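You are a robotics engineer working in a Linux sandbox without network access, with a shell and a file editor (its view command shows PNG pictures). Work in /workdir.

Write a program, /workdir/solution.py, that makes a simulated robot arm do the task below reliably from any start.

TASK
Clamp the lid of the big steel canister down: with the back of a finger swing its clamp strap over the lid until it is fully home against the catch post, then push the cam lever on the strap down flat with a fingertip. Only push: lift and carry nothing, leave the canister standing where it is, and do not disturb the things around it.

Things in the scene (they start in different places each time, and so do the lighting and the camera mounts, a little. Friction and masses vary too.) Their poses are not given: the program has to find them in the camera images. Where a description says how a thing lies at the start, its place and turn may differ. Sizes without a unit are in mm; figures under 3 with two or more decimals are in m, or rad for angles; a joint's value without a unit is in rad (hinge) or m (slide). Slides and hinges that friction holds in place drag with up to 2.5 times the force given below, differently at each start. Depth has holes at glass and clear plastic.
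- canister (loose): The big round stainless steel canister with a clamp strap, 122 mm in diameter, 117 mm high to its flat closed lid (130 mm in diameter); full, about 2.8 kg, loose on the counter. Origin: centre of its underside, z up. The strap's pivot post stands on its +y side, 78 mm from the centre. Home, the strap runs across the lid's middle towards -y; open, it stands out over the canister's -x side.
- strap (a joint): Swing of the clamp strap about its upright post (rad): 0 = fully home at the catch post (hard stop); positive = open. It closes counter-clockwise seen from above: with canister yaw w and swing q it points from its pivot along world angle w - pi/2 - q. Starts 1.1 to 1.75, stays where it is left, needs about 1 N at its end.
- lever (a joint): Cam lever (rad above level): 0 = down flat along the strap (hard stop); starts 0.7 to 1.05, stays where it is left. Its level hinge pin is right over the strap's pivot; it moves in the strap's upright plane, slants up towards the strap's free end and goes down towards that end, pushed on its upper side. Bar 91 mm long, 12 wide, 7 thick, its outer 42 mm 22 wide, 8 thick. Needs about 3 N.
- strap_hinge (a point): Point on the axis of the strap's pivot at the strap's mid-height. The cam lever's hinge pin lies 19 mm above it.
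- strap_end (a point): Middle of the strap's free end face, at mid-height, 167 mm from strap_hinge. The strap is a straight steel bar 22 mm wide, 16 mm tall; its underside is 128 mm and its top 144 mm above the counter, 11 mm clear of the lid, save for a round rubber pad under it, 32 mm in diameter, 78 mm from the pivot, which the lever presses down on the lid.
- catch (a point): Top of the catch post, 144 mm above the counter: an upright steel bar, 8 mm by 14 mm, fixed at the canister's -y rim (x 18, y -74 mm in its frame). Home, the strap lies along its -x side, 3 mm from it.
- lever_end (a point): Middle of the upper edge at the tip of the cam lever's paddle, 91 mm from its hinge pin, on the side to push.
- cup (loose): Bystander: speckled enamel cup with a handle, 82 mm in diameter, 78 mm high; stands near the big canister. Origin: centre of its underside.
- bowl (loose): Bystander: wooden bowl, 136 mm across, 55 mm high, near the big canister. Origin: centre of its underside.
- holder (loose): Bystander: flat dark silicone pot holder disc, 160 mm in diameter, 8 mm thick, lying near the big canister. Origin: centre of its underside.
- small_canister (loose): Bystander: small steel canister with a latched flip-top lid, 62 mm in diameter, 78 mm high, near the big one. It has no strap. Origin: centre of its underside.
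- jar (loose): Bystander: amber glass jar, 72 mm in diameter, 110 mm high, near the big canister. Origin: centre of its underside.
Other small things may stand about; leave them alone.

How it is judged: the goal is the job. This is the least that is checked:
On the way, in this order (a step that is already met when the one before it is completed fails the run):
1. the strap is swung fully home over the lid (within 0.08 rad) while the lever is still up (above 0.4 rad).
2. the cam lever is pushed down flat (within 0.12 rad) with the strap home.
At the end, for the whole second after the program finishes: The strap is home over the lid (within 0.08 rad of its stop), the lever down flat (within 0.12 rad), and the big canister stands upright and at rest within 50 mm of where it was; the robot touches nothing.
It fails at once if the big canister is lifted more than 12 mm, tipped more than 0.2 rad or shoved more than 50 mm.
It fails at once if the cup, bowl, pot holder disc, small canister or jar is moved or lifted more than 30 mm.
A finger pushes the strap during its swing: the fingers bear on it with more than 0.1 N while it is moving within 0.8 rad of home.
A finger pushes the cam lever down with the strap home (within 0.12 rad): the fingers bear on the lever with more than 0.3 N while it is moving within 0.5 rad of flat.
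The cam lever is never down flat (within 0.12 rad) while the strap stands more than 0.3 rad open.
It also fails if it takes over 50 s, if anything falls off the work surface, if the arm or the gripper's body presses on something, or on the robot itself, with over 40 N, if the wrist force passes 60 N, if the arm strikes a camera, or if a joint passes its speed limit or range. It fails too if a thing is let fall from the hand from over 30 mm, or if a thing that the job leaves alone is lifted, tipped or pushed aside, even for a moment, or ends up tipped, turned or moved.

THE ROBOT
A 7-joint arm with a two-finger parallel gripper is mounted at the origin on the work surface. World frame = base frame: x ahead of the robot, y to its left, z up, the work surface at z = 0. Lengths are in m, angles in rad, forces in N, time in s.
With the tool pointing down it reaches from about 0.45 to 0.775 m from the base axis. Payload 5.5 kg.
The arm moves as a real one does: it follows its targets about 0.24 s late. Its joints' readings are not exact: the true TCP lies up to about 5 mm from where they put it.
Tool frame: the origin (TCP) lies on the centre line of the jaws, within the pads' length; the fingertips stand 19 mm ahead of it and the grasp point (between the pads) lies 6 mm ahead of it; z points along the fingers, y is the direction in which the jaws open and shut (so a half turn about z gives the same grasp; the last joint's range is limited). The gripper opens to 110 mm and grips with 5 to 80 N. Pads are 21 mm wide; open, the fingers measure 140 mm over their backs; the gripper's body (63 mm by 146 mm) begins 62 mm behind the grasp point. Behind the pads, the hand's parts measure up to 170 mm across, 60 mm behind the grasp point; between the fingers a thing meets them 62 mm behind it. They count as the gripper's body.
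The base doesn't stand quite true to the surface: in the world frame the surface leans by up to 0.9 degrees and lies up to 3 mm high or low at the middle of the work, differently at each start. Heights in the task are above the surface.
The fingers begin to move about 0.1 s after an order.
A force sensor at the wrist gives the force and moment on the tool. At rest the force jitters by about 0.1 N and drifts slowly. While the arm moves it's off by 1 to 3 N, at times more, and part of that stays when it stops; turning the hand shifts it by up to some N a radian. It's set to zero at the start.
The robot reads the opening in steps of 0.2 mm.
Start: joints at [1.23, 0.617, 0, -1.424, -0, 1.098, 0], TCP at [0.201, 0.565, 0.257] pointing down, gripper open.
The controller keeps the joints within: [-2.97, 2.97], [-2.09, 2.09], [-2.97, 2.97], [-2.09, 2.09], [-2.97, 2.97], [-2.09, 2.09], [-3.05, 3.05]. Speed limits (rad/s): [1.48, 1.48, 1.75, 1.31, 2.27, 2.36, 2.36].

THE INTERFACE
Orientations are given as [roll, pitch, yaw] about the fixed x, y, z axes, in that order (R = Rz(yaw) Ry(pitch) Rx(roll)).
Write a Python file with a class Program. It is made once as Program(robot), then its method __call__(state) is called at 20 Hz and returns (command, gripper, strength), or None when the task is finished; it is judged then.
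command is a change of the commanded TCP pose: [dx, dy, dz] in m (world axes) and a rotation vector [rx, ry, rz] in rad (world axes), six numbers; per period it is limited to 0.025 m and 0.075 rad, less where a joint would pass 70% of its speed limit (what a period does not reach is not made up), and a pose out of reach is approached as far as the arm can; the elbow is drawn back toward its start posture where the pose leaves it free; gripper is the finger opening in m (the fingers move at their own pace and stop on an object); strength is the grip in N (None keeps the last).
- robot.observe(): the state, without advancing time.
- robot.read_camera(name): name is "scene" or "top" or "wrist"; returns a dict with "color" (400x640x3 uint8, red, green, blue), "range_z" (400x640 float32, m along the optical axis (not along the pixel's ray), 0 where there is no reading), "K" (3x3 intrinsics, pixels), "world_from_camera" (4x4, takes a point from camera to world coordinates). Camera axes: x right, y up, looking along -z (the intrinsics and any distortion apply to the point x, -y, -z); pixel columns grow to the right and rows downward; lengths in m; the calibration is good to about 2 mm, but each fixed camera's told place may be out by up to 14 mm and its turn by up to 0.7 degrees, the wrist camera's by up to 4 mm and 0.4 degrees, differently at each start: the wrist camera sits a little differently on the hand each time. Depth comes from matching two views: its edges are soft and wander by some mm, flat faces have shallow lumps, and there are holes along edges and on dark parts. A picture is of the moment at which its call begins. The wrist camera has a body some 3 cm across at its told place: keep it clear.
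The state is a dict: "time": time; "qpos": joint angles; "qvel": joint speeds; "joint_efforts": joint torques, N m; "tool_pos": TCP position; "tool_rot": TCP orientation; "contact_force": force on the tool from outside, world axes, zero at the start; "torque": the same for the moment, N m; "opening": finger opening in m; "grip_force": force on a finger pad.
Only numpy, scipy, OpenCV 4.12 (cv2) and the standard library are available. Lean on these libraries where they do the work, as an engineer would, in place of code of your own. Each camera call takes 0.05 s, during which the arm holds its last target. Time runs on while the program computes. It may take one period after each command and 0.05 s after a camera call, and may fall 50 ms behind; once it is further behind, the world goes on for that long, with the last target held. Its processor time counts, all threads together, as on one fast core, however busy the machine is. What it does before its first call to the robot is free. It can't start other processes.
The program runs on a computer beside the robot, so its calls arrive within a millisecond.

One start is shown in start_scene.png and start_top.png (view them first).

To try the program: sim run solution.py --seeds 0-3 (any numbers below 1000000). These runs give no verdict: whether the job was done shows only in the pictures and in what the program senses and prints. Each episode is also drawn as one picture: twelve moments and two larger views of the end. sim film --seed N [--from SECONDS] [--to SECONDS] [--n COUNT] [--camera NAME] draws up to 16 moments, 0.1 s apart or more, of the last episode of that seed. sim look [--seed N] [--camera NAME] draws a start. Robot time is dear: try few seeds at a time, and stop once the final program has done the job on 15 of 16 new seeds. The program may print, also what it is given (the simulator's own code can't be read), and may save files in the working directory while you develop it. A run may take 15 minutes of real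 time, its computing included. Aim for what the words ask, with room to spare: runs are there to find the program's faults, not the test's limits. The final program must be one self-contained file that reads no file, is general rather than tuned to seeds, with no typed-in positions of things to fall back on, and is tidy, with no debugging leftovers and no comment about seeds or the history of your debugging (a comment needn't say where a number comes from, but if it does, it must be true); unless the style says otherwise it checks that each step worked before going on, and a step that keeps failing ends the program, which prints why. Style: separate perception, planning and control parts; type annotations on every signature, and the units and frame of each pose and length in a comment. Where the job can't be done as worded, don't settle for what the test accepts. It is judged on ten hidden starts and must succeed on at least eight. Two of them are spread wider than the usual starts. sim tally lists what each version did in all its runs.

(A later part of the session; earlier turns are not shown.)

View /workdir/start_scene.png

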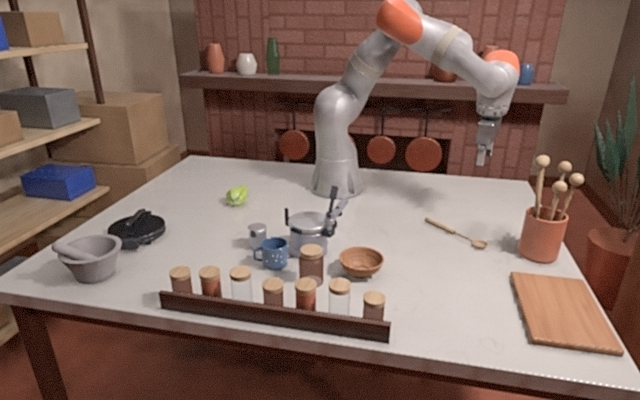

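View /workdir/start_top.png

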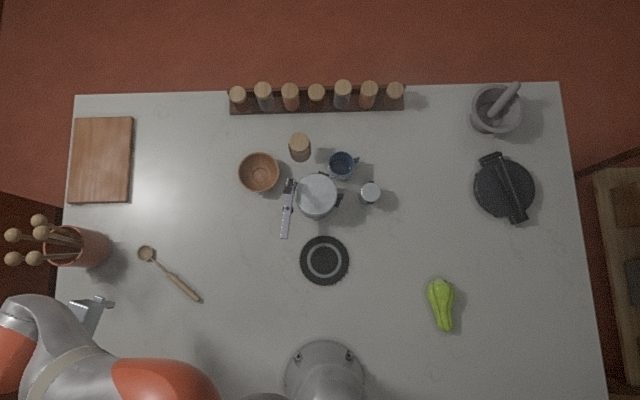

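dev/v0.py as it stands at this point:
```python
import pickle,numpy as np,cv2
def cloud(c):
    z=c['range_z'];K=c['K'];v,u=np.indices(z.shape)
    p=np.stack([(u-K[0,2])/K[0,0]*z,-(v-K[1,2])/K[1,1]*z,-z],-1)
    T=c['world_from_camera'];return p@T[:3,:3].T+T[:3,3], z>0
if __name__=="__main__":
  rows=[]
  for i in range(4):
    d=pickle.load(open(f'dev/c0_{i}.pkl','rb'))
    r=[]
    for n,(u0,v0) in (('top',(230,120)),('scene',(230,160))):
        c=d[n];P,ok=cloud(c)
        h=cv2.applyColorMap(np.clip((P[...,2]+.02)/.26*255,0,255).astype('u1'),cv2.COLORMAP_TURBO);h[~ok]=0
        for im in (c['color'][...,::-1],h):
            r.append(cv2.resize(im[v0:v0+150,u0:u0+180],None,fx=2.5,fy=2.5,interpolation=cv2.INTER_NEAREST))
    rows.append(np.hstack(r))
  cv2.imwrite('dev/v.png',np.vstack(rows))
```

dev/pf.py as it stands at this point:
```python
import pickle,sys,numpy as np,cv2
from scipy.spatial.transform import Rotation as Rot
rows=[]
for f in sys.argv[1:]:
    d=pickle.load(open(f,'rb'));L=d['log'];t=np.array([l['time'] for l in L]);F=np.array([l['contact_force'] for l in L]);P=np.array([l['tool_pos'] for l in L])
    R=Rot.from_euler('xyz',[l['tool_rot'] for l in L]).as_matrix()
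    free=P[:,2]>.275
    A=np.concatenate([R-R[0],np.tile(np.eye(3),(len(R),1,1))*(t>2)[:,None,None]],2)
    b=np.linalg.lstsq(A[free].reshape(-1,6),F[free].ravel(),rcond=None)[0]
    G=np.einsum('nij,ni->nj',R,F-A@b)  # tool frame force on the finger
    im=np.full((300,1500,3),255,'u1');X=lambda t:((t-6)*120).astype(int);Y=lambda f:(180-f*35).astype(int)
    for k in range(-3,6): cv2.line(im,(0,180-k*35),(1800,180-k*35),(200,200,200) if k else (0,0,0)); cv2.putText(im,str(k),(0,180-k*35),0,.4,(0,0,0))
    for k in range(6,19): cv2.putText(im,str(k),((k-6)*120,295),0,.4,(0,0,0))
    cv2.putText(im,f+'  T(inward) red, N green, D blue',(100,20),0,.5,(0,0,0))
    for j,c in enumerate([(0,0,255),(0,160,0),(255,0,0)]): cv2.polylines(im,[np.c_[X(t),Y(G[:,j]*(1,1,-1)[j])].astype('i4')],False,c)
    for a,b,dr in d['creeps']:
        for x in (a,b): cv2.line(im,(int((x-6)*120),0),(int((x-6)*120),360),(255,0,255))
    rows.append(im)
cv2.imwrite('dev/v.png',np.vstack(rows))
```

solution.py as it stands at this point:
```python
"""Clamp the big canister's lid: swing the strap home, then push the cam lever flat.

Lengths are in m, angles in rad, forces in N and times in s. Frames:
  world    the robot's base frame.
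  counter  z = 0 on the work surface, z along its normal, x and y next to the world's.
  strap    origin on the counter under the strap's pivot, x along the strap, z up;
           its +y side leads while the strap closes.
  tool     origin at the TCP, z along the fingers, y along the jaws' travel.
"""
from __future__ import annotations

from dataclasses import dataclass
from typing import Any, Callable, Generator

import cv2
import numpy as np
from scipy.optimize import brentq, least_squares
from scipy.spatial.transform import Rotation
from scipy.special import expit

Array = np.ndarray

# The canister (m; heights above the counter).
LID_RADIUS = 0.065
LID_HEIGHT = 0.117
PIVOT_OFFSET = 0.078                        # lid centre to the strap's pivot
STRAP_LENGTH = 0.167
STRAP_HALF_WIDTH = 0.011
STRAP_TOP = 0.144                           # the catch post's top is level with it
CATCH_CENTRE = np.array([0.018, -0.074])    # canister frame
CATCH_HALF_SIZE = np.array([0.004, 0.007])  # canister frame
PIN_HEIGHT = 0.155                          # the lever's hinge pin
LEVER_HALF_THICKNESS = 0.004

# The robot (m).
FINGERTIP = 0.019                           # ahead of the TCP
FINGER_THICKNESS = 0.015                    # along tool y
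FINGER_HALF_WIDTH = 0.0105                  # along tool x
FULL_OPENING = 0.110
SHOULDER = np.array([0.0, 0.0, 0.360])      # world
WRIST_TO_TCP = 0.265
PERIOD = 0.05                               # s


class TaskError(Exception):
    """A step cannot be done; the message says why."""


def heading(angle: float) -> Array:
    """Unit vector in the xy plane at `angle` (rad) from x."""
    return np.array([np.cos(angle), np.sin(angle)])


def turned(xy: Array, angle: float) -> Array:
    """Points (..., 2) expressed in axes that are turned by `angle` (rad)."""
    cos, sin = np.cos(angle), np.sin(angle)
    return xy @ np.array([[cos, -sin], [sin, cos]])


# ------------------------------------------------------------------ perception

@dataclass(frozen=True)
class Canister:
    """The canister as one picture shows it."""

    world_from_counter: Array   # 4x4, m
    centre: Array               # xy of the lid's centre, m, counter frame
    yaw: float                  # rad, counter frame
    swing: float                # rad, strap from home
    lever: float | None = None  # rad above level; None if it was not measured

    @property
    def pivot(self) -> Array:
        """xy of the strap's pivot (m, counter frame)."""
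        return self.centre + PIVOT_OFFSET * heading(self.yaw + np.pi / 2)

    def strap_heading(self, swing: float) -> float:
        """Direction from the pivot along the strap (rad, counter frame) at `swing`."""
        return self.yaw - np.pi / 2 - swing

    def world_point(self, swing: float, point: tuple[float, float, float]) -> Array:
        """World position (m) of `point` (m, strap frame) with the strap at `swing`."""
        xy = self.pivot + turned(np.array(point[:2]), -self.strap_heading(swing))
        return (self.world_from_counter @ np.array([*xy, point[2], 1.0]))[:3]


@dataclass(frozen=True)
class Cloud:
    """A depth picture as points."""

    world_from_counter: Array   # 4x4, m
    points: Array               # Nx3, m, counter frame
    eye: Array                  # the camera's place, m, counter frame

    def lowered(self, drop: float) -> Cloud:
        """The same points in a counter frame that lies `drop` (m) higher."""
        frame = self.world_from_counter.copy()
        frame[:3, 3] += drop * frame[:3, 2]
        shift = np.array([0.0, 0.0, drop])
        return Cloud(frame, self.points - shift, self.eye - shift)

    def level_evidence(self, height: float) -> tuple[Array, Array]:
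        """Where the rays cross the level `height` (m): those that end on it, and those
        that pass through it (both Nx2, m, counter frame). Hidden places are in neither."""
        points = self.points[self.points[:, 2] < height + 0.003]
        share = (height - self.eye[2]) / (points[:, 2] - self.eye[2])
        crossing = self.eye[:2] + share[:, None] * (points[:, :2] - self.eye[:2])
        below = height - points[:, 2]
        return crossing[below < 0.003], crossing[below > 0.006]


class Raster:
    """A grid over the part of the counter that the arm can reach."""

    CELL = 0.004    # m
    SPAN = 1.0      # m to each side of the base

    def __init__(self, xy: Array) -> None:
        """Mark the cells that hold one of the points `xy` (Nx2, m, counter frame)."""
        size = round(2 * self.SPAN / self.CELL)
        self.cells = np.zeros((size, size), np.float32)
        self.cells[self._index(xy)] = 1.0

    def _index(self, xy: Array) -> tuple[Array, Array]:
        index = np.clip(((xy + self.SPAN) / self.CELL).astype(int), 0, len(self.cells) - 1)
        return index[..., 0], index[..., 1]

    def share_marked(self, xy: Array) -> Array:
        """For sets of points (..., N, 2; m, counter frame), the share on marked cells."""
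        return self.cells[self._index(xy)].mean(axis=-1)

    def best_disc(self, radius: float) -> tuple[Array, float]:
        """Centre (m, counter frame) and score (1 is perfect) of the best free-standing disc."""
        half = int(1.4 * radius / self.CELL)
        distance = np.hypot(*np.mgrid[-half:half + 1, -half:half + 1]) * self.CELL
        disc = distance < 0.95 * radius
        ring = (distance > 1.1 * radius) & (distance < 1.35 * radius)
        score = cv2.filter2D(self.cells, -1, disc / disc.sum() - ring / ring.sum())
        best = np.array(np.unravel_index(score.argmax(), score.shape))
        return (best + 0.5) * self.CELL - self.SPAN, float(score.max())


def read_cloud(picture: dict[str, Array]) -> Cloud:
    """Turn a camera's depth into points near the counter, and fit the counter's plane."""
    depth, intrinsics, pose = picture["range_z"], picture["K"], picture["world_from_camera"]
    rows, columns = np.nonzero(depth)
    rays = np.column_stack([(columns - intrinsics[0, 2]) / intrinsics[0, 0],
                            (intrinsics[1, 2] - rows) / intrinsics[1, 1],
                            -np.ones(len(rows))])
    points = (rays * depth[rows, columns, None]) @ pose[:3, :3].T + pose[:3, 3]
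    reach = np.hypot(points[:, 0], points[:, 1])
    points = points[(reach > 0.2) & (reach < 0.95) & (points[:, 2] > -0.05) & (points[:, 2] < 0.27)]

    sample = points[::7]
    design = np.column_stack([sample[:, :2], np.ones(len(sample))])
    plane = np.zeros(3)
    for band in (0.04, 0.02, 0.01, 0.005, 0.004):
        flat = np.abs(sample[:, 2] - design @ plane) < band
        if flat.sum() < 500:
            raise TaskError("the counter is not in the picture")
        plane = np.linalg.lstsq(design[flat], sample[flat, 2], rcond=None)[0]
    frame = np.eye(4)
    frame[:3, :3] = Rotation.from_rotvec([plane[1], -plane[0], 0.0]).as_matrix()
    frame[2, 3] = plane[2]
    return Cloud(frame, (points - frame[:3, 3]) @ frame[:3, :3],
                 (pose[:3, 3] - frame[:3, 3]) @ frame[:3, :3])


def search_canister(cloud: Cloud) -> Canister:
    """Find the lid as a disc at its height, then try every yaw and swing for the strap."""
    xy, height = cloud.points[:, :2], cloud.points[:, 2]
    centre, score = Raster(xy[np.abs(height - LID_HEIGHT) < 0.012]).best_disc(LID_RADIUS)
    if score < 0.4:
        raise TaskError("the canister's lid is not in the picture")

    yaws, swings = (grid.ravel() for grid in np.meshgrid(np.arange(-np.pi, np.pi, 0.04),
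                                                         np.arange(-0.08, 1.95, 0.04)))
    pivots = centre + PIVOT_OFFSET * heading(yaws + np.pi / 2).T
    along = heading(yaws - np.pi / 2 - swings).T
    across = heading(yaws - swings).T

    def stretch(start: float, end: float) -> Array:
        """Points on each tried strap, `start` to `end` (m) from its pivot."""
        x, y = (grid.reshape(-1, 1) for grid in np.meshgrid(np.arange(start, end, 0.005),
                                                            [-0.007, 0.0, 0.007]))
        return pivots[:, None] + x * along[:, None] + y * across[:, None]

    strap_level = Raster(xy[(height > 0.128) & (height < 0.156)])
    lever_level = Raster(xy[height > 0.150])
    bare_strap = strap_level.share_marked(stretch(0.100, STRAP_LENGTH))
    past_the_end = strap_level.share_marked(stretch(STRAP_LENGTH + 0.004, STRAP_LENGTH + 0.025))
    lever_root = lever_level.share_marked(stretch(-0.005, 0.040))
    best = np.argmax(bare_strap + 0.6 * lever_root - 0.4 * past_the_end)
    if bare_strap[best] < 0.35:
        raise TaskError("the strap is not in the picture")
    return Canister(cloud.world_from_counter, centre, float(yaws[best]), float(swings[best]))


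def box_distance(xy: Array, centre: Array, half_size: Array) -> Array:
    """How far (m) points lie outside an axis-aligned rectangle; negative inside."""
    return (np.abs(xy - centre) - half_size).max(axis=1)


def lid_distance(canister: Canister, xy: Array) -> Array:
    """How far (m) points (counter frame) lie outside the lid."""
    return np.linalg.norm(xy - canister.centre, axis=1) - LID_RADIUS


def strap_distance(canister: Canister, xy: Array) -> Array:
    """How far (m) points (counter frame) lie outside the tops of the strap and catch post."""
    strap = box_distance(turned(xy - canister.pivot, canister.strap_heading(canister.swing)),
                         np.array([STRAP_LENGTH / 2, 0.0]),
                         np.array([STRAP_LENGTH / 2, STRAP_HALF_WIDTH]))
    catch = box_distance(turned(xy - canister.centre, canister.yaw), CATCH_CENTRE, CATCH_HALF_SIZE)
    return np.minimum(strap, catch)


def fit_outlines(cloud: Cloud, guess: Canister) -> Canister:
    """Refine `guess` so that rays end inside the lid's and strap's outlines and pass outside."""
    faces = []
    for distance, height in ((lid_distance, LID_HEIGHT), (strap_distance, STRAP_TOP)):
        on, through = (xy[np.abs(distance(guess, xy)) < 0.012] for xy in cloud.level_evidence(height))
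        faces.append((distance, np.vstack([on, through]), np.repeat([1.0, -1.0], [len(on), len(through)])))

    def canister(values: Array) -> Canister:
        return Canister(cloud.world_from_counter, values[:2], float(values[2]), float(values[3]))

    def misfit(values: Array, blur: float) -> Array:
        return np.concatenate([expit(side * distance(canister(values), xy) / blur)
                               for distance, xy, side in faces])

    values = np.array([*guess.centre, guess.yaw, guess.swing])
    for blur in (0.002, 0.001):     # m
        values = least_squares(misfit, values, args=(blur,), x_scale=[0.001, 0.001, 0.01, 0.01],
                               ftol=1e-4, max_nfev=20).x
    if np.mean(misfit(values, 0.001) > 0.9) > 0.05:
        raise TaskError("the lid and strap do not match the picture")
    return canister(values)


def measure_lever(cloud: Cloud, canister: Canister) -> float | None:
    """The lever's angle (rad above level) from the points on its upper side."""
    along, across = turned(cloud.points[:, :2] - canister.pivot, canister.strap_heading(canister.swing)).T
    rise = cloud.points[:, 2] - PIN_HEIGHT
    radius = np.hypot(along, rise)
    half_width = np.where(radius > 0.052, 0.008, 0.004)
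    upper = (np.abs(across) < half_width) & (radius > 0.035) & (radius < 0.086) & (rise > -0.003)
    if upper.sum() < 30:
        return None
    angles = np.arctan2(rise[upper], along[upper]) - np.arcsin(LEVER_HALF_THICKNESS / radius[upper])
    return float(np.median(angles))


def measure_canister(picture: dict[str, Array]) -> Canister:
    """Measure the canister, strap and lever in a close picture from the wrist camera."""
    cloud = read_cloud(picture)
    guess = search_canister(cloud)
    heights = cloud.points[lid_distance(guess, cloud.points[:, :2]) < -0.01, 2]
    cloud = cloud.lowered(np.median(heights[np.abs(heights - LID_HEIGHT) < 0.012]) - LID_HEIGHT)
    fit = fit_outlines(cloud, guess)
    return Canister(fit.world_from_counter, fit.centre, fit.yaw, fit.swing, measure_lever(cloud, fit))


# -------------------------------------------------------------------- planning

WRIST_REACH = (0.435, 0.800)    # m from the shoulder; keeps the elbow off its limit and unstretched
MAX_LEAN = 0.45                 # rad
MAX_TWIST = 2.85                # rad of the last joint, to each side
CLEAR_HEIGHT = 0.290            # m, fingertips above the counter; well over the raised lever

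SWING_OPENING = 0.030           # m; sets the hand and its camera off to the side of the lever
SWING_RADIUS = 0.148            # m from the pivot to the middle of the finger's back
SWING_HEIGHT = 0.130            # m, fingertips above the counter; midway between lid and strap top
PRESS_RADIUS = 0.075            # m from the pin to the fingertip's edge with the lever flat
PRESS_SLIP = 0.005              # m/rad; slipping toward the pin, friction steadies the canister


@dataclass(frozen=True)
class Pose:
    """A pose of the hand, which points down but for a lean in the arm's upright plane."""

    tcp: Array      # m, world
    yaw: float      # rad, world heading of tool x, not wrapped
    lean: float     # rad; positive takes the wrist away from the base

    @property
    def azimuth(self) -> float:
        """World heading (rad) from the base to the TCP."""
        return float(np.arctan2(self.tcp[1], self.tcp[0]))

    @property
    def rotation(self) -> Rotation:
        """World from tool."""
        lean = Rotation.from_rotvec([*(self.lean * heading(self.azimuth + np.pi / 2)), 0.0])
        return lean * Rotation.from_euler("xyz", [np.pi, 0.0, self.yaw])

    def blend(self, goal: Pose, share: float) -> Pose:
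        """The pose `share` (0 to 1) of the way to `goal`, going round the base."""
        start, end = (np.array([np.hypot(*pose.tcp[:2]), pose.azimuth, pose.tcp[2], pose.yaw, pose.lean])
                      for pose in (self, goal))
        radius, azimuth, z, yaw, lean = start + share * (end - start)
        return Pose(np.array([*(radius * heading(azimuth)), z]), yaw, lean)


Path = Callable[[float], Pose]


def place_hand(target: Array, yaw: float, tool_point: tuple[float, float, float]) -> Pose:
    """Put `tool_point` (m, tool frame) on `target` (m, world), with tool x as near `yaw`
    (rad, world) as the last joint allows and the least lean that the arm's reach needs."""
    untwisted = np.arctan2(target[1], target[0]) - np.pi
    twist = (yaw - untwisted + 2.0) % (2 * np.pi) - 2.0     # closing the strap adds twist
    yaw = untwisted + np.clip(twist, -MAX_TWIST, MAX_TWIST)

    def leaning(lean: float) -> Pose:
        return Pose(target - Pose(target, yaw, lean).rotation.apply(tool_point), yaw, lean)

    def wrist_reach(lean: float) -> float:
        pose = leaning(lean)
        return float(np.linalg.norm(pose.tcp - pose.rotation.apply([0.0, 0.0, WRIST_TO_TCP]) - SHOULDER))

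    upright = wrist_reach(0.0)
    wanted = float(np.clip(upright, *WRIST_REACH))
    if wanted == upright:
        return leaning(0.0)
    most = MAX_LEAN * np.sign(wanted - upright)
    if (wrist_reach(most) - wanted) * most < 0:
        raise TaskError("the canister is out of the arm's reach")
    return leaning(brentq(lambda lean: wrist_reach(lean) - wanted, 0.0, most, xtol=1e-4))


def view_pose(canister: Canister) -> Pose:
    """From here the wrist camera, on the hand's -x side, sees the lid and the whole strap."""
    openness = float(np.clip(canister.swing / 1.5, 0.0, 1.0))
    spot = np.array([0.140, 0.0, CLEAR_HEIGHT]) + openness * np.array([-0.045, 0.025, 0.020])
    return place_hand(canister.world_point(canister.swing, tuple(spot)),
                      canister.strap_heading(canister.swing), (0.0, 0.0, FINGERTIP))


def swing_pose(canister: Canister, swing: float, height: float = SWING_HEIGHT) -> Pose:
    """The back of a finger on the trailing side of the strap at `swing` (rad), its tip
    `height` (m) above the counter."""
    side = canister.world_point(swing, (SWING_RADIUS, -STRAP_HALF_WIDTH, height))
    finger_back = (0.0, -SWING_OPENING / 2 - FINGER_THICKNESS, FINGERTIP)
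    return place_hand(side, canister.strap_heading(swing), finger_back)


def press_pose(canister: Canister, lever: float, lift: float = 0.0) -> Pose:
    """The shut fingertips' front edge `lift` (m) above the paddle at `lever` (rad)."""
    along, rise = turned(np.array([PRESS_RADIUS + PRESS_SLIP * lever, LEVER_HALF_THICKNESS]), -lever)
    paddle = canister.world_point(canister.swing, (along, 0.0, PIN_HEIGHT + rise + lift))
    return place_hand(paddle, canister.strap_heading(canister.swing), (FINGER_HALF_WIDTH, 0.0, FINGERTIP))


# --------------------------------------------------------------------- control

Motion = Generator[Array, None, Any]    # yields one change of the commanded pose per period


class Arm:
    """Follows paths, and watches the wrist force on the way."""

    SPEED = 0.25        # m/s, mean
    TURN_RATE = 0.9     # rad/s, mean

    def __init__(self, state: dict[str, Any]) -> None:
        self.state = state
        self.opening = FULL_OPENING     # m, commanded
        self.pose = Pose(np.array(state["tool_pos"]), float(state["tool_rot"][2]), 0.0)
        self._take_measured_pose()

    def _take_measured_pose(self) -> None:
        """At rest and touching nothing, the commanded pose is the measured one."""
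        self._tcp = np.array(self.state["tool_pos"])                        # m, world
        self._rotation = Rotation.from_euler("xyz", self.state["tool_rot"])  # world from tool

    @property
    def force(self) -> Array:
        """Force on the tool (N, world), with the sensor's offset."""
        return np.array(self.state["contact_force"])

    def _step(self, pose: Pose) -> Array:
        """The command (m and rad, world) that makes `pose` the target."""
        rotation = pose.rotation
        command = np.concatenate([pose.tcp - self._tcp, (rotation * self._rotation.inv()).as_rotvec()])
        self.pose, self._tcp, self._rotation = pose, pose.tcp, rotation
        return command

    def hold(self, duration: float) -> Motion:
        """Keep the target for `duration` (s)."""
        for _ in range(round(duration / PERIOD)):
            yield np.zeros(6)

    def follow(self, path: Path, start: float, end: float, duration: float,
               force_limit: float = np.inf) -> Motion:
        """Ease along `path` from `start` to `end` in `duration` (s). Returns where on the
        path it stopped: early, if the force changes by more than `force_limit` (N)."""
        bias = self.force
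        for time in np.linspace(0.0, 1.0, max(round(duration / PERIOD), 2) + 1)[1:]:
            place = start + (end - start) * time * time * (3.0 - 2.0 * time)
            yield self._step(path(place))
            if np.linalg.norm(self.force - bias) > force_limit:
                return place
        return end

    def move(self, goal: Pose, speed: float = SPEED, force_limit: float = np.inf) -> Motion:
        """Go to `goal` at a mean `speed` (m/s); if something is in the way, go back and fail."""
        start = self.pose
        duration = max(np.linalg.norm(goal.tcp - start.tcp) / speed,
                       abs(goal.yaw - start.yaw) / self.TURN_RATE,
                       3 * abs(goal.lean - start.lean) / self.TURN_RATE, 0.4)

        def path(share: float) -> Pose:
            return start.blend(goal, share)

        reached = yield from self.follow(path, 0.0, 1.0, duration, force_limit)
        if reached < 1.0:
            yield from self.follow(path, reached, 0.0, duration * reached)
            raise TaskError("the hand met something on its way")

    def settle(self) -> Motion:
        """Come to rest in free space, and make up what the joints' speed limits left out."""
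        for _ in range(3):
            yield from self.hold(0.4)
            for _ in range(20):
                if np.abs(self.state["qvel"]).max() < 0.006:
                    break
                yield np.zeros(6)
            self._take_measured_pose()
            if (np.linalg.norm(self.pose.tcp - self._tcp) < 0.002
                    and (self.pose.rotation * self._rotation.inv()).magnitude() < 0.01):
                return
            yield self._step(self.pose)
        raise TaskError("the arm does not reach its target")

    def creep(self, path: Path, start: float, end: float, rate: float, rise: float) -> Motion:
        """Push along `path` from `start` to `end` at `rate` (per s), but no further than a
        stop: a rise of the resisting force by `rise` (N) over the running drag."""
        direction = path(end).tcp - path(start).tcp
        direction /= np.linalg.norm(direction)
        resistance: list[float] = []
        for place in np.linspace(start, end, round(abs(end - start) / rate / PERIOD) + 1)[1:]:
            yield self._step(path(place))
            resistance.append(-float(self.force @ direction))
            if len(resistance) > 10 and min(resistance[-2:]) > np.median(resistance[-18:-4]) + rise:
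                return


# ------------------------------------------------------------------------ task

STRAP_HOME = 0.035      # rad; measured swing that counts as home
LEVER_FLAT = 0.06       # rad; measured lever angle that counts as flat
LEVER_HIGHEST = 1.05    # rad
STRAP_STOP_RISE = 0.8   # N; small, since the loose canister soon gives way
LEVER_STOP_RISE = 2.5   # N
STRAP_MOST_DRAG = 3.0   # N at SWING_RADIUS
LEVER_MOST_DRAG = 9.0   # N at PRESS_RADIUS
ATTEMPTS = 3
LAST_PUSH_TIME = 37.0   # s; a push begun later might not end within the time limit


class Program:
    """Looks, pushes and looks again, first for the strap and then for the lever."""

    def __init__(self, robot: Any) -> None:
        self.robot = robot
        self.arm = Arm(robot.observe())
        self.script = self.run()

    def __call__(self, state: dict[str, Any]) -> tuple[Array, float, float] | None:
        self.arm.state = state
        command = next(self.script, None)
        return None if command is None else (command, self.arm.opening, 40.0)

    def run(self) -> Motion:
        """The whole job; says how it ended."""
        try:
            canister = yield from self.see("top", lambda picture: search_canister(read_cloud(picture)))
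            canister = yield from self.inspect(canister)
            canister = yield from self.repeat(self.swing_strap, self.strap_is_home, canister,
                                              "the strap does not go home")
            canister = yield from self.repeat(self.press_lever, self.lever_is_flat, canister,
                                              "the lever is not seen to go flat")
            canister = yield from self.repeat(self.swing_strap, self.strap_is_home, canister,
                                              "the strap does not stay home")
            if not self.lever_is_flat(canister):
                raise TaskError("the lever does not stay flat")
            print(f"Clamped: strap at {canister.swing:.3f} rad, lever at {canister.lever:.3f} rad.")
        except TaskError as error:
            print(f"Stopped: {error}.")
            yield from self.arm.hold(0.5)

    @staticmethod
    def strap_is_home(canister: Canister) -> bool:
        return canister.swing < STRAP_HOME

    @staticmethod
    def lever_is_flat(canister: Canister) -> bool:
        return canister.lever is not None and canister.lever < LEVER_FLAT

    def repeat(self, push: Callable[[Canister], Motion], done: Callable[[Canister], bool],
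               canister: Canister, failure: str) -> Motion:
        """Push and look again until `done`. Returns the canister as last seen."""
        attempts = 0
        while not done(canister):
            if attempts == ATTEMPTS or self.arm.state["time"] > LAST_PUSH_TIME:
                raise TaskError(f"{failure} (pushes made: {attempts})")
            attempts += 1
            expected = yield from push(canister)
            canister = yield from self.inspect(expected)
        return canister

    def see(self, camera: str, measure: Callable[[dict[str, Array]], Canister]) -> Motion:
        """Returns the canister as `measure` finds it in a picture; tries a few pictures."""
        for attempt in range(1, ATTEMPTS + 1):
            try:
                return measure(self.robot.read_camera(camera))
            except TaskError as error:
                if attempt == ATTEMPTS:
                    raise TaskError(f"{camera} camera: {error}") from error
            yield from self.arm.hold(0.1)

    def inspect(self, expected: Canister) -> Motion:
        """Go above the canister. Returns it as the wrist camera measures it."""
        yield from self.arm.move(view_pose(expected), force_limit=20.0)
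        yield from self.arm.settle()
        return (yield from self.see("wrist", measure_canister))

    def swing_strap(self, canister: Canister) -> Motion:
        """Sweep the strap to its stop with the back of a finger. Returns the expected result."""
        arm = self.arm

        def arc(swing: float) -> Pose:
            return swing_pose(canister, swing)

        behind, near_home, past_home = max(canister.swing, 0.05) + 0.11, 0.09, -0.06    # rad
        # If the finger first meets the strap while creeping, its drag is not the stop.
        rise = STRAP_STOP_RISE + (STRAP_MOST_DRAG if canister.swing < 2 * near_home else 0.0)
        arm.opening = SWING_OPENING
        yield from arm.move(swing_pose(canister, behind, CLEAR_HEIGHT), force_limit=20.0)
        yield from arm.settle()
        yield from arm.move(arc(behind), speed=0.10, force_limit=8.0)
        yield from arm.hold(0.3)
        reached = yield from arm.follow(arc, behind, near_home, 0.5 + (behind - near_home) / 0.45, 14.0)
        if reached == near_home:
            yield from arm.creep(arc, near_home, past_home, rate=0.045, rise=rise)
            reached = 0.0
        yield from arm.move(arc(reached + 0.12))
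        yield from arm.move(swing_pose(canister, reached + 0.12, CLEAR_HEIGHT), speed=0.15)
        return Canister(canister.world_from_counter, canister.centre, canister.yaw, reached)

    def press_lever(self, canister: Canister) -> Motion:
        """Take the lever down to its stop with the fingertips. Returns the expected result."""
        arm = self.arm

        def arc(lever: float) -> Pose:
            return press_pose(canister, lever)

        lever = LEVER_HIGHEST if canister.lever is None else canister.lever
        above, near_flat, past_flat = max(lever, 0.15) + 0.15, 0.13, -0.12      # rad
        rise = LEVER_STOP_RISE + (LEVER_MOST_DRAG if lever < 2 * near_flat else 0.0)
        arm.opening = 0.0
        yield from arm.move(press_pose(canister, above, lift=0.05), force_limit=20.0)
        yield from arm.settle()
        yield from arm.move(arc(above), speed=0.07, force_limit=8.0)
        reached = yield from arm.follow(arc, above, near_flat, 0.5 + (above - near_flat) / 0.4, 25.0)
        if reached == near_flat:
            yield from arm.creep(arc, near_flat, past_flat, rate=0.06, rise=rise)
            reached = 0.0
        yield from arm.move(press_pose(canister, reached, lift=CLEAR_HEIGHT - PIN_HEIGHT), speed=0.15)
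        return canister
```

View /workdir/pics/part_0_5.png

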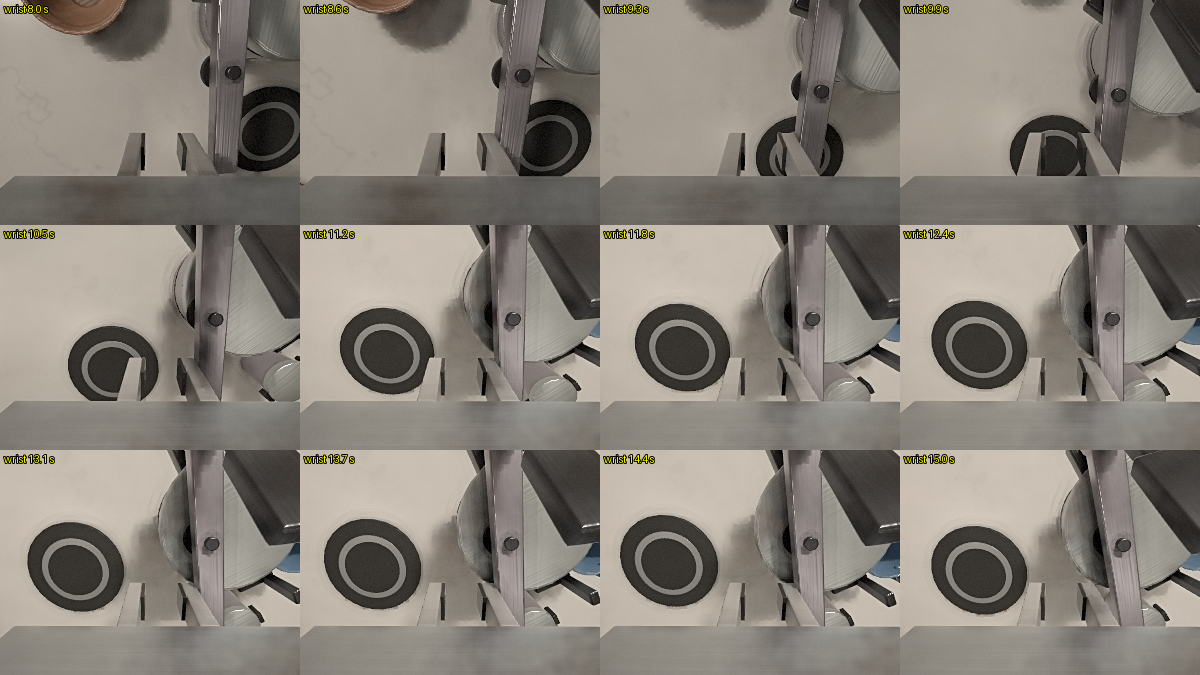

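```bash
cd /workdir; cat > dev/cal.py <<'E'
import pickle,glob,numpy as np,sys
sys.path[:0]=['/workdir','/workdir/dev']
from v0 import cloud
from scipy.spatial.transform import Rotation as Rot
np.set_printoptions(precision=1,suppress=True)
stop={'606':-.027,'610':-.054,'614':.025,'570':-.006,'582':-.075,'482':-.036}
for f in sorted(glob.glob('dev/r_*.pkl')):
    d=pickle.load(open(f,'rb'));L=d['log']; print(f,'lever stop mm',(stop[f[6:9]]+.023)*75)
    pics=[p for n,p in d['pics'] if n=='wrist']
    Rs=Rot.from_euler('xyz',[l['tool_rot'] for l in L]).as_matrix();Ps=np.array([l['tool_pos'] for l in L])
    for p,s in zip(pics,d['seen'][1:]):
        e=np.linalg.norm(Ps+Rs@[-.0758,.0094,-.119]-p['world_from_camera'][:3,3],axis=1); i=e.argmin()
        P,ok=cloud(p);Q=(P[ok]-Ps[i])@Rs[i]*1000;o=L[i]['opening']*500
        Q=Q[(Q[:,2]>-35)&(Q[:,2]<30)&(abs(Q[:,0]+10)<8)&(abs(abs(Q[:,1])-o-7.5)<14)]
        x=np.median(Q[Q[:,2]<10,0]); F=Q[abs(Q[:,0]-x)<1.5]
        G=F[(F[:,2]>-30)&(F[:,2]<10)]
        y=np.percentile(G[:,1],[1,99]); z=np.percentile(F[:,2],[99,99.5])
        print('   op %.1f x %.1f y %.1f w %.1f'%(o,x,y.mean(),np.diff(y)[0]/2-o),z,len(F),'%.1f'%(e.min()*1e3), 'c',(s['world_from_counter']@[*s['centre'],.117,1])[:3]*1000-Rs[i]@[x+10.5,y.mean(),0])
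E
python3 dev/cal.py
```

```text
dev/r_482_202_-34.pkl lever stop mm -0.9749999999999999
   op 55.0 x -10.4 y 0.9 w 13.2 [14.4 15.2] 4237 0.4 c [478.  202.4 120.9]
   op 15.0 x -10.5 y 1.1 w 13.2 [14.3 15.5] 4056 0.3 c [479.3 199.9 121.6]
   op 0.3 x -10.8 y 1.2 w 13.4 [14.5 15.2] 4059 0.4 c [479.5 199.4 121.7]
dev/r_570_14_-14.pkl lever stop mm 1.2750000000000001
   op 55.0 x -12.9 y -1.2 w 13.4 [17.9 18.8] 4404 0.4 c [571.5  12.3 114.4]
   op 15.0 x -13.5 y -0.8 w 13.5 [16.1 17.9] 4010 0.4 c [590.9  -3.8 114.7]
   op 15.0 x -13.2 y -0.7 w 13.4 [16.6 17.8] 4021 0.4 c [595.   -3.4 114.8]
   op 0.3 x -13.5 y -0.9 w 13.5 [16.7 17.8] 4082 0.4 c [595.2  -3.9 114.8]
dev/r_582_-74_-14.pkl lever stop mm -3.9
   op 55.0 x -10.5 y -1.6 w 13.3 [13.  14.3] 4292 0.4 c [582.6 -70.1 122.3]
   op 15.0 x -10.9 y -1.1 w 13.4 [12.7 14. ] 4026 0.4 c [583.2 -73.9 123. ]
   op 0.3 x -10.9 y -1.1 w 13.4 [12.4 13.1] 3945 0.4 c [582.8 -73.8 123. ]
dev/r_606_26_-54.pkl lever stop mm -0.3
   op 55.0 x -7.7 y -0.3 w 13.0 [15.2 16.4] 4387 0.4 c [595.8  23.1 116.9]
   op 15.0 x -8.1 y -0.5 w 13.3 [15.4 16.5] 4183 0.4 c [596.4  21.8 117.4]
   op 0.3 x -8.0 y -0.4 w 13.4 [15.8 17.5] 4209 0.4 c [597.   21.  117.3]
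dev/r_610_-46_-10.pkl lever stop mm -2.325
   op 55.0 x -10.7 y -0.4 w 13.3 [13.9 15.2] 4307 0.4 c [608.4 -37.3 117.3]
   op 15.0 x -10.9 y 0.1 w 13.1 [13.7 14.8] 3923 0.4 c [610.8 -40.1 118. ]
   op 0.3 x -11.0 y -0.1 w 13.5 [14.  14.7] 4022 0.4 c [610.3 -40.9 118. ]
dev/r_614_-62_-50.pkl lever stop mm 3.6
   op 55.0 x -11.0 y -0.5 w 13.6 [19.  20.6] 4511 0.4 c [623.9 -65.1 115.3]
   op 15.0 x -11.3 y -0.2 w 13.4 [18.7 20. ] 4190 0.4 c [623.9 -68.  116.2]
   op 0.3 x -11.2 y -0.2 w 13.5 [19.1 20.3] 4182 0.3 c [623.8 -68.  116.2]
```

```bash
cd /workdir; python3 - <<'E'
s=open('solution.py').read()
def rep(a,b):
    global s
    assert s.count(a)==1,a
    s=s.replace(a,b)
rep('''def read_cloud(picture: dict[str, Array]) -> Cloud:
    """Turn a camera's depth into points near the counter, and fit the counter's plane."""
''','''def world_points(picture: dict[str, Array]) -> Array:
    """A camera's depth readings as points (Nx3, m, world)."""
''')
rep('''    points = (rays * depth[rows, columns, None]) @ pose[:3, :3].T + pose[:3, 3]
''','''    return (rays * depth[rows, columns, None]) @ pose[:3, :3].T + pose[:3, 3]


def wrist_camera_error(picture: dict[str, Array], state: dict[str, Any]) -> Array:
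    """How far (m, world) the wrist camera's told place is out, going by where it sees the
    fingers' near faces; zero if they cannot be made out."""
    world_from_tool = Rotation.from_euler("xyz", state["tool_rot"]).as_matrix()
    points = (world_points(picture) - state["tool_pos"]) @ world_from_tool      # tool frame
    x, y, z = points.T
    fingers = points[(np.abs(x + FINGER_HALF_WIDTH) < 0.008) & (z > -0.030) & (z < FINGERTIP + 0.010)
                     & (np.abs(np.abs(y) - (state["opening"] + FINGER_THICKNESS) / 2) < FINGER_THICKNESS)]
    if len(fingers) < 1000:
        return np.zeros(3)
    face_x = np.median(fingers[:, 0])
    face = fingers[np.abs(fingers[:, 0] - face_x) < 0.0015]
    error = np.array([face_x + FINGER_HALF_WIDTH,
                      np.percentile(face[:, 1], [1, 99]).mean(),
                      np.percentile(face[:, 2], 99) + FINGERTIP_BLUR - FINGERTIP])
    return world_from_tool @ error if np.abs(error).max() < 0.007 else np.zeros(3)


def read_cloud(picture: dict[str, Array], camera_error: Array | float = 0.0) -> Cloud:
    """The points near the counter, and the counter's plane, from a camera whose told place
    is out by `camera_error` (m, world)."""
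    points = world_points(picture) - camera_error
    eye = picture["world_from_camera"][:3, 3] - camera_error
''')
rep('''    return Cloud(frame, (points - frame[:3, 3]) @ frame[:3, :3],
                 (pose[:3, 3] - frame[:3, 3]) @ frame[:3, :3])''','''    return Cloud(frame, (points - frame[:3, 3]) @ frame[:3, :3], (eye - frame[:3, 3]) @ frame[:3, :3])''')
rep("def measure_canister(picture: dict[str, Array])","def measure_canister(picture: dict[str, Array], state: dict[str, Any])")
rep("    cloud = read_cloud(picture)\n","    cloud = read_cloud(picture, wrist_camera_error(picture, state))\n")
rep('self.see("wrist", measure_canister)','self.see("wrist", lambda picture: measure_canister(picture, self.arm.state))')
rep("FINGER_THICKNESS = 0.015 ","FINGERTIP_BLUR = 0.0033                     # soft depth edges make the fingers look this much shorter\nFINGER_THICKNESS = 0.015 ")
rep('''SWING_RADIUS = 0.148            # m from the pivot to the middle of the finger's back
SWING_HEIGHT = 0.130            # m, fingertips above the counter; midway between lid and strap top
''','''# The strap's drag is about enough to turn the loose canister. So the finger slips toward the
# pivot while the strap is wide open, and downward near home: its friction then aims the push
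# closer to the canister's centre and presses the canister on the counter.
SWING_KNOTS = (-0.2, 0.3, 0.6, 1.0, 1.9)                # rad of swing
SWING_RADII = (0.117, 0.118, 0.121, 0.130, 0.156)       # m, pivot to the middle of the finger's back
SWING_HEIGHTS = (0.124, 0.129, 0.132, 0.134, 0.135)     # m, fingertips above the counter
''')
rep('''def swing_pose(canister: Canister, swing: float, height: float = SWING_HEIGHT) -> Pose:
    """The back of a finger on the trailing side of the strap at `swing` (rad), its tip
    `height` (m) above the counter."""
    side = canister.world_point(swing, (SWING_RADIUS, -STRAP_HALF_WIDTH, height))
''','''def swing_pose(canister: Canister, swing: float, raised: bool = False) -> Pose:
    """The back of a finger on the trailing side of the strap at `swing` (rad) or, if
    `raised`, at the clear height over that place."""
    radius = np.interp(swing, SWING_KNOTS, SWING_RADII)
    height = CLEAR_HEIGHT if raised else np.interp(swing, SWING_KNOTS, SWING_HEIGHTS)
    side = canister.world_point(swing, (radius, -STRAP_HALF_WIDTH, height))
''')
rep("swing_pose(canister, behind, CLEAR_HEIGHT)","swing_pose(canister, behind, raised=True)")
rep("swing_pose(canister, reached + 0.12, CLEAR_HEIGHT)","swing_pose(canister, reached + 0.12, raised=True)")
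rep("STRAP_MOST_DRAG = 3.0   # N at SWING_RADIUS","STRAP_MOST_DRAG = 3.6   # N at the finger, near home")
open('solution.py','w').write(s)
E
mkdir -p dev/old; mv dev/r_* dev/old; cat solution.py dev/tail.py > dev/logged.py; sim run dev/logged.py --seeds 4-5;  python3 dev/pf.py $(ls -tr dev/r_*.pkl)
```

View /workdir/dev/v.png

```text
seed 4: ran (29.11 s, 0.41 s of it while the program computed)
  peaks (forces smoothed over 0.04 s; joint_speed as a share of its limit): {'wrist_N': 13.35, 'joint_speed': 0.34}
  printed:
      t=0.0 top c=[615.2 -62.1 103.8] w=-0.502 q=1.720 a=None
      t=4.0 wrist c=[624.1 -65.1 119.2] w=-0.530 q=1.678 a=0.862
      creep 12.07-14.32 at -0.011
      t=17.6 wrist c=[621.8 -66.8 119.6] w=-0.493 q=0.007 a=0.909
      creep 23.12-25.62 at -0.021
      t=27.6 wrist c=[621.3 -67.4 119.9] w=-0.496 q=0.001 a=-0.002
    Clamped: strap at 0.001 rad, lever at -0.002 rad.
      tag 614_-62_-50 max|q| [1.23 0.77 0.38 1.72 0.2  1.26 1.27] lean 0.0
seed 5: ran (29.22 s, 0.42 s of it while the program computed)
  peaks (forces smoothed over 0.04 s; joint_speed as a share of its limit): {'wrist_N': 15.8, 'joint_speed': 0.37}
  printed:
      t=0.0 top c=[570.2  12.4 103.8] w=-0.142 q=1.520 a=None
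      t=3.8 wrist c=[571.8  12.3 117.1] w=-0.290 q=1.398 a=0.827
      creep 11.22-14.57 at -0.060
      t=17.8 wrist c=[575.7   7.6 116.3] w=-0.181 q=0.029 a=0.85
      creep 23.18-25.68 at -0.021
      t=27.7 wrist c=[575.9   7.1 115.9] w=-0.177 q=0.023 a=-0.004
    Clamped: strap at 0.023 rad, lever at -0.004 rad.
      tag 570_14_-14 max|q| [1.23 0.67 0.33 1.92 0.17 1.18 1.46] lean 0.0
seed 4 drawn, picture: /workdir/pics/film_16_4.png
seed 5 drawn, picture: /workdir/pics/film_16_5.png
2 run
```

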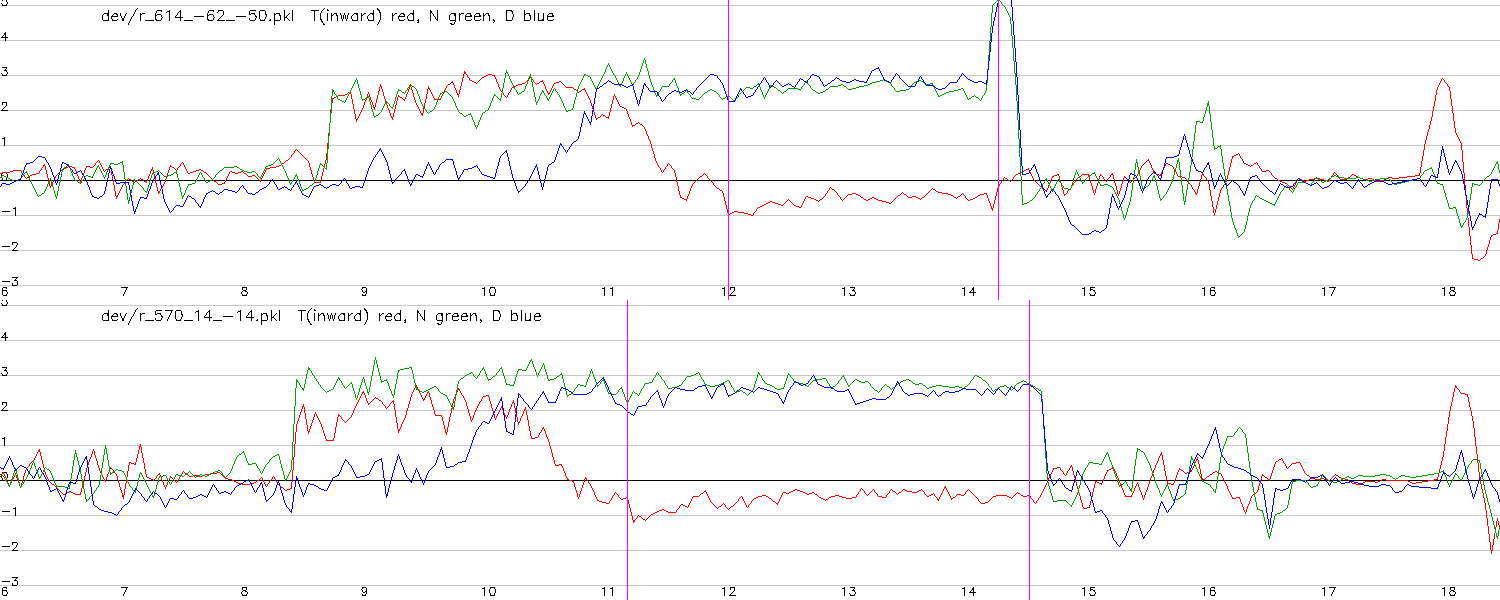

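```bash
cd /workdir; python3 - <<'E'
s=open('solution.py').read()
def rep(a,b):
    global s
    assert s.count(a)==1,a
    s=s.replace(a,b)
rep("SWING_OPENING = 0.030           # m; sets the hand and its camera off to the side of the lever\n",
"""SWING_OPENING = 0.044           # m; sets the hand and its camera off to the side of the lever
SWING_SKEW = 0.12               # rad; the finger's back bears with its edge nearer the pivot
""")
rep("SWING_RADII = (0.117, 0.118, 0.121, 0.130, 0.156)       # m, pivot to the middle of the finger's back",
    "SWING_RADII = (0.107, 0.108, 0.111, 0.117, 0.132)       # m from the pivot; the hand clears the lever")
rep("(0.124, 0.129, 0.132, 0.134, 0.135)","(0.124, 0.129, 0.132, 0.133, 0.133)")
rep("finger_back = (0.0, -SWING","finger_back = (-FINGER_HALF_WIDTH, -SWING")
rep("place_hand(side, canister.strap_heading(swing), finger_back)","place_hand(side, canister.strap_heading(swing) - SWING_SKEW, finger_back)")
rep("+ 0.11, 0.09, -0.06 ","+ 0.12, 0.08, -0.12 ")
rep("rate=0.045","rate=0.055")
rep("(behind - near_home) / 0.45","(behind - near_home) / 0.4")
rep("STRAP_HOME = 0.035","STRAP_HOME = 0.025")
rep("STRAP_STOP_RISE = 0.8 ","STRAP_STOP_RISE = 1.0 ")
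rep("STRAP_MOST_DRAG = 3.6","STRAP_MOST_DRAG = 3.9")
rep("+ 0.15, 0.13, -0.12 ","+ 0.15, 0.11, -0.12 ")
open('solution.py','w').write(s)
E
mv dev/r_* dev/old; cat solution.py dev/tail.py > dev/logged.py; sim run dev/logged.py --seeds 5,7,8,9;  python3 dev/pf.py $(ls -tr dev/r_*.pkl)
```

View /workdir/dev/v.png

```text
seed 5: ran (28.7 s, 0.25 s of it while the program computed)
  peaks (forces smoothed over 0.04 s; joint_speed as a share of its limit): {'wrist_N': 16.15, 'joint_speed': 0.5}
  printed:
      t=0.0 top c=[570.2  12.4 103.8] w=-0.142 q=1.520 a=None
      t=3.8 wrist c=[571.8  12.3 117.1] w=-0.290 q=1.398 a=0.827
      creep 11.64-14.19 at -0.060
      t=17.5 wrist c=[575.6   9.8 116.6] w=-0.223 q=0.016 a=0.854
      creep 22.93-25.18 at -0.024
      t=27.3 wrist c=[575.4   9.2 116.6] w=-0.217 q=0.011 a=-0.003
    Clamped: strap at 0.011 rad, lever at -0.003 rad.
      tag 570_14_-14 max|q| [1.23 0.68 0.33 1.91 0.16 1.18 1.43] lean 0.0
seed 7: ran (26.73 s, 0.28 s of it while the program computed)
  peaks (forces smoothed over 0.04 s; joint_speed as a share of its limit): {'wrist_N': 17.54, 'joint_speed': 0.43}
  printed:
      t=0.0 top c=[480.  200.5 115.6] w=-0.342 q=1.200 a=None
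      t=3.0 wrist c=[478.3 202.2 119.7] w=-0.449 q=1.080 a=0.746
      creep 10.04-12.44 at -0.052
      t=15.7 wrist c=[480.3 200.  120.8] w=-0.409 q=0.006 a=0.76
      creep 20.88-23.12 at -0.024
      t=25.3 wrist c=[480.3 199.2 121.3] w=-0.403 q=0.006 a=-0.005
    Clamped: strap at 0.006 rad, lever at -0.005 rad.
      tag 482_202_-34 max|q| [1.23 0.62 0.29 1.95 0.14 1.13 0.87] lean 0.0
seed 8: ran (26.87 s, 0.32 s of it while the program computed)
  peaks (forces smoothed over 0.04 s; joint_speed as a share of its limit): {'wrist_N': 14.09, 'joint_speed': 0.44}
  printed:
      t=0.0 top c=[626.6 230.4 122.9] w=0.018 q=1.120 a=None
      t=3.4 wrist c=[628.3 238.9 115.8] w=0.088 q=1.157 a=0.794
      creep 10.63-12.73 at -0.035
      t=16.0 wrist c=[630.8 238.6 115.3] w=0.123 q=0.008 a=0.819
      creep 21.38-23.38 at -0.009
      t=25.4 wrist c=[631.2 237.7 114.9] w=0.133 q=0.010 a=-0.003
    Clamped: strap at 0.010 rad, lever at -0.003 rad.
      tag 626_230_2 max|q| [1.23 0.88 0.19 1.6  0.14 1.33 1.42] lean 0.0
seed 9: ran (30.53 s, 0.28 s of it while the program computed)
  peaks (forces smoothed over 0.04 s; joint_speed as a share of its limit): {'wrist_N': 13.54, 'joint_speed': 0.53}
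  printed:
      t=0.0 top c=[662.8  -1.2 113.2] w=0.178 q=1.480 a=None
      t=4.0 wrist c=[646.8  -6.8 116.6] w=0.088 q=1.372 a=0.937
      creep 11.89-15.54 at -0.120
      t=18.8 wrist c=[656.1  -9.2 116.9] w=0.224 q=0.007 a=0.982
      creep 24.56-27.11 at -0.042
      t=29.1 wrist c=[656.2  -8.8 117. ] w=0.237 q=0.008 a=-0.005
    Clamped: strap at 0.008 rad, lever at -0.005 rad.
      tag 662_-2_18 max|q| [1.23 0.83 0.25 1.8  0.16 1.33 1.89] lean 0.0
seed 5 drawn, picture: /workdir/pics/film_20_5.png
seed 7 drawn, picture: /workdir/pics/film_20_7.png
seed 8 drawn, picture: /workdir/pics/film_20_8.png
seed 9 drawn, picture: /workdir/pics/film_20_9.png
4 run
```

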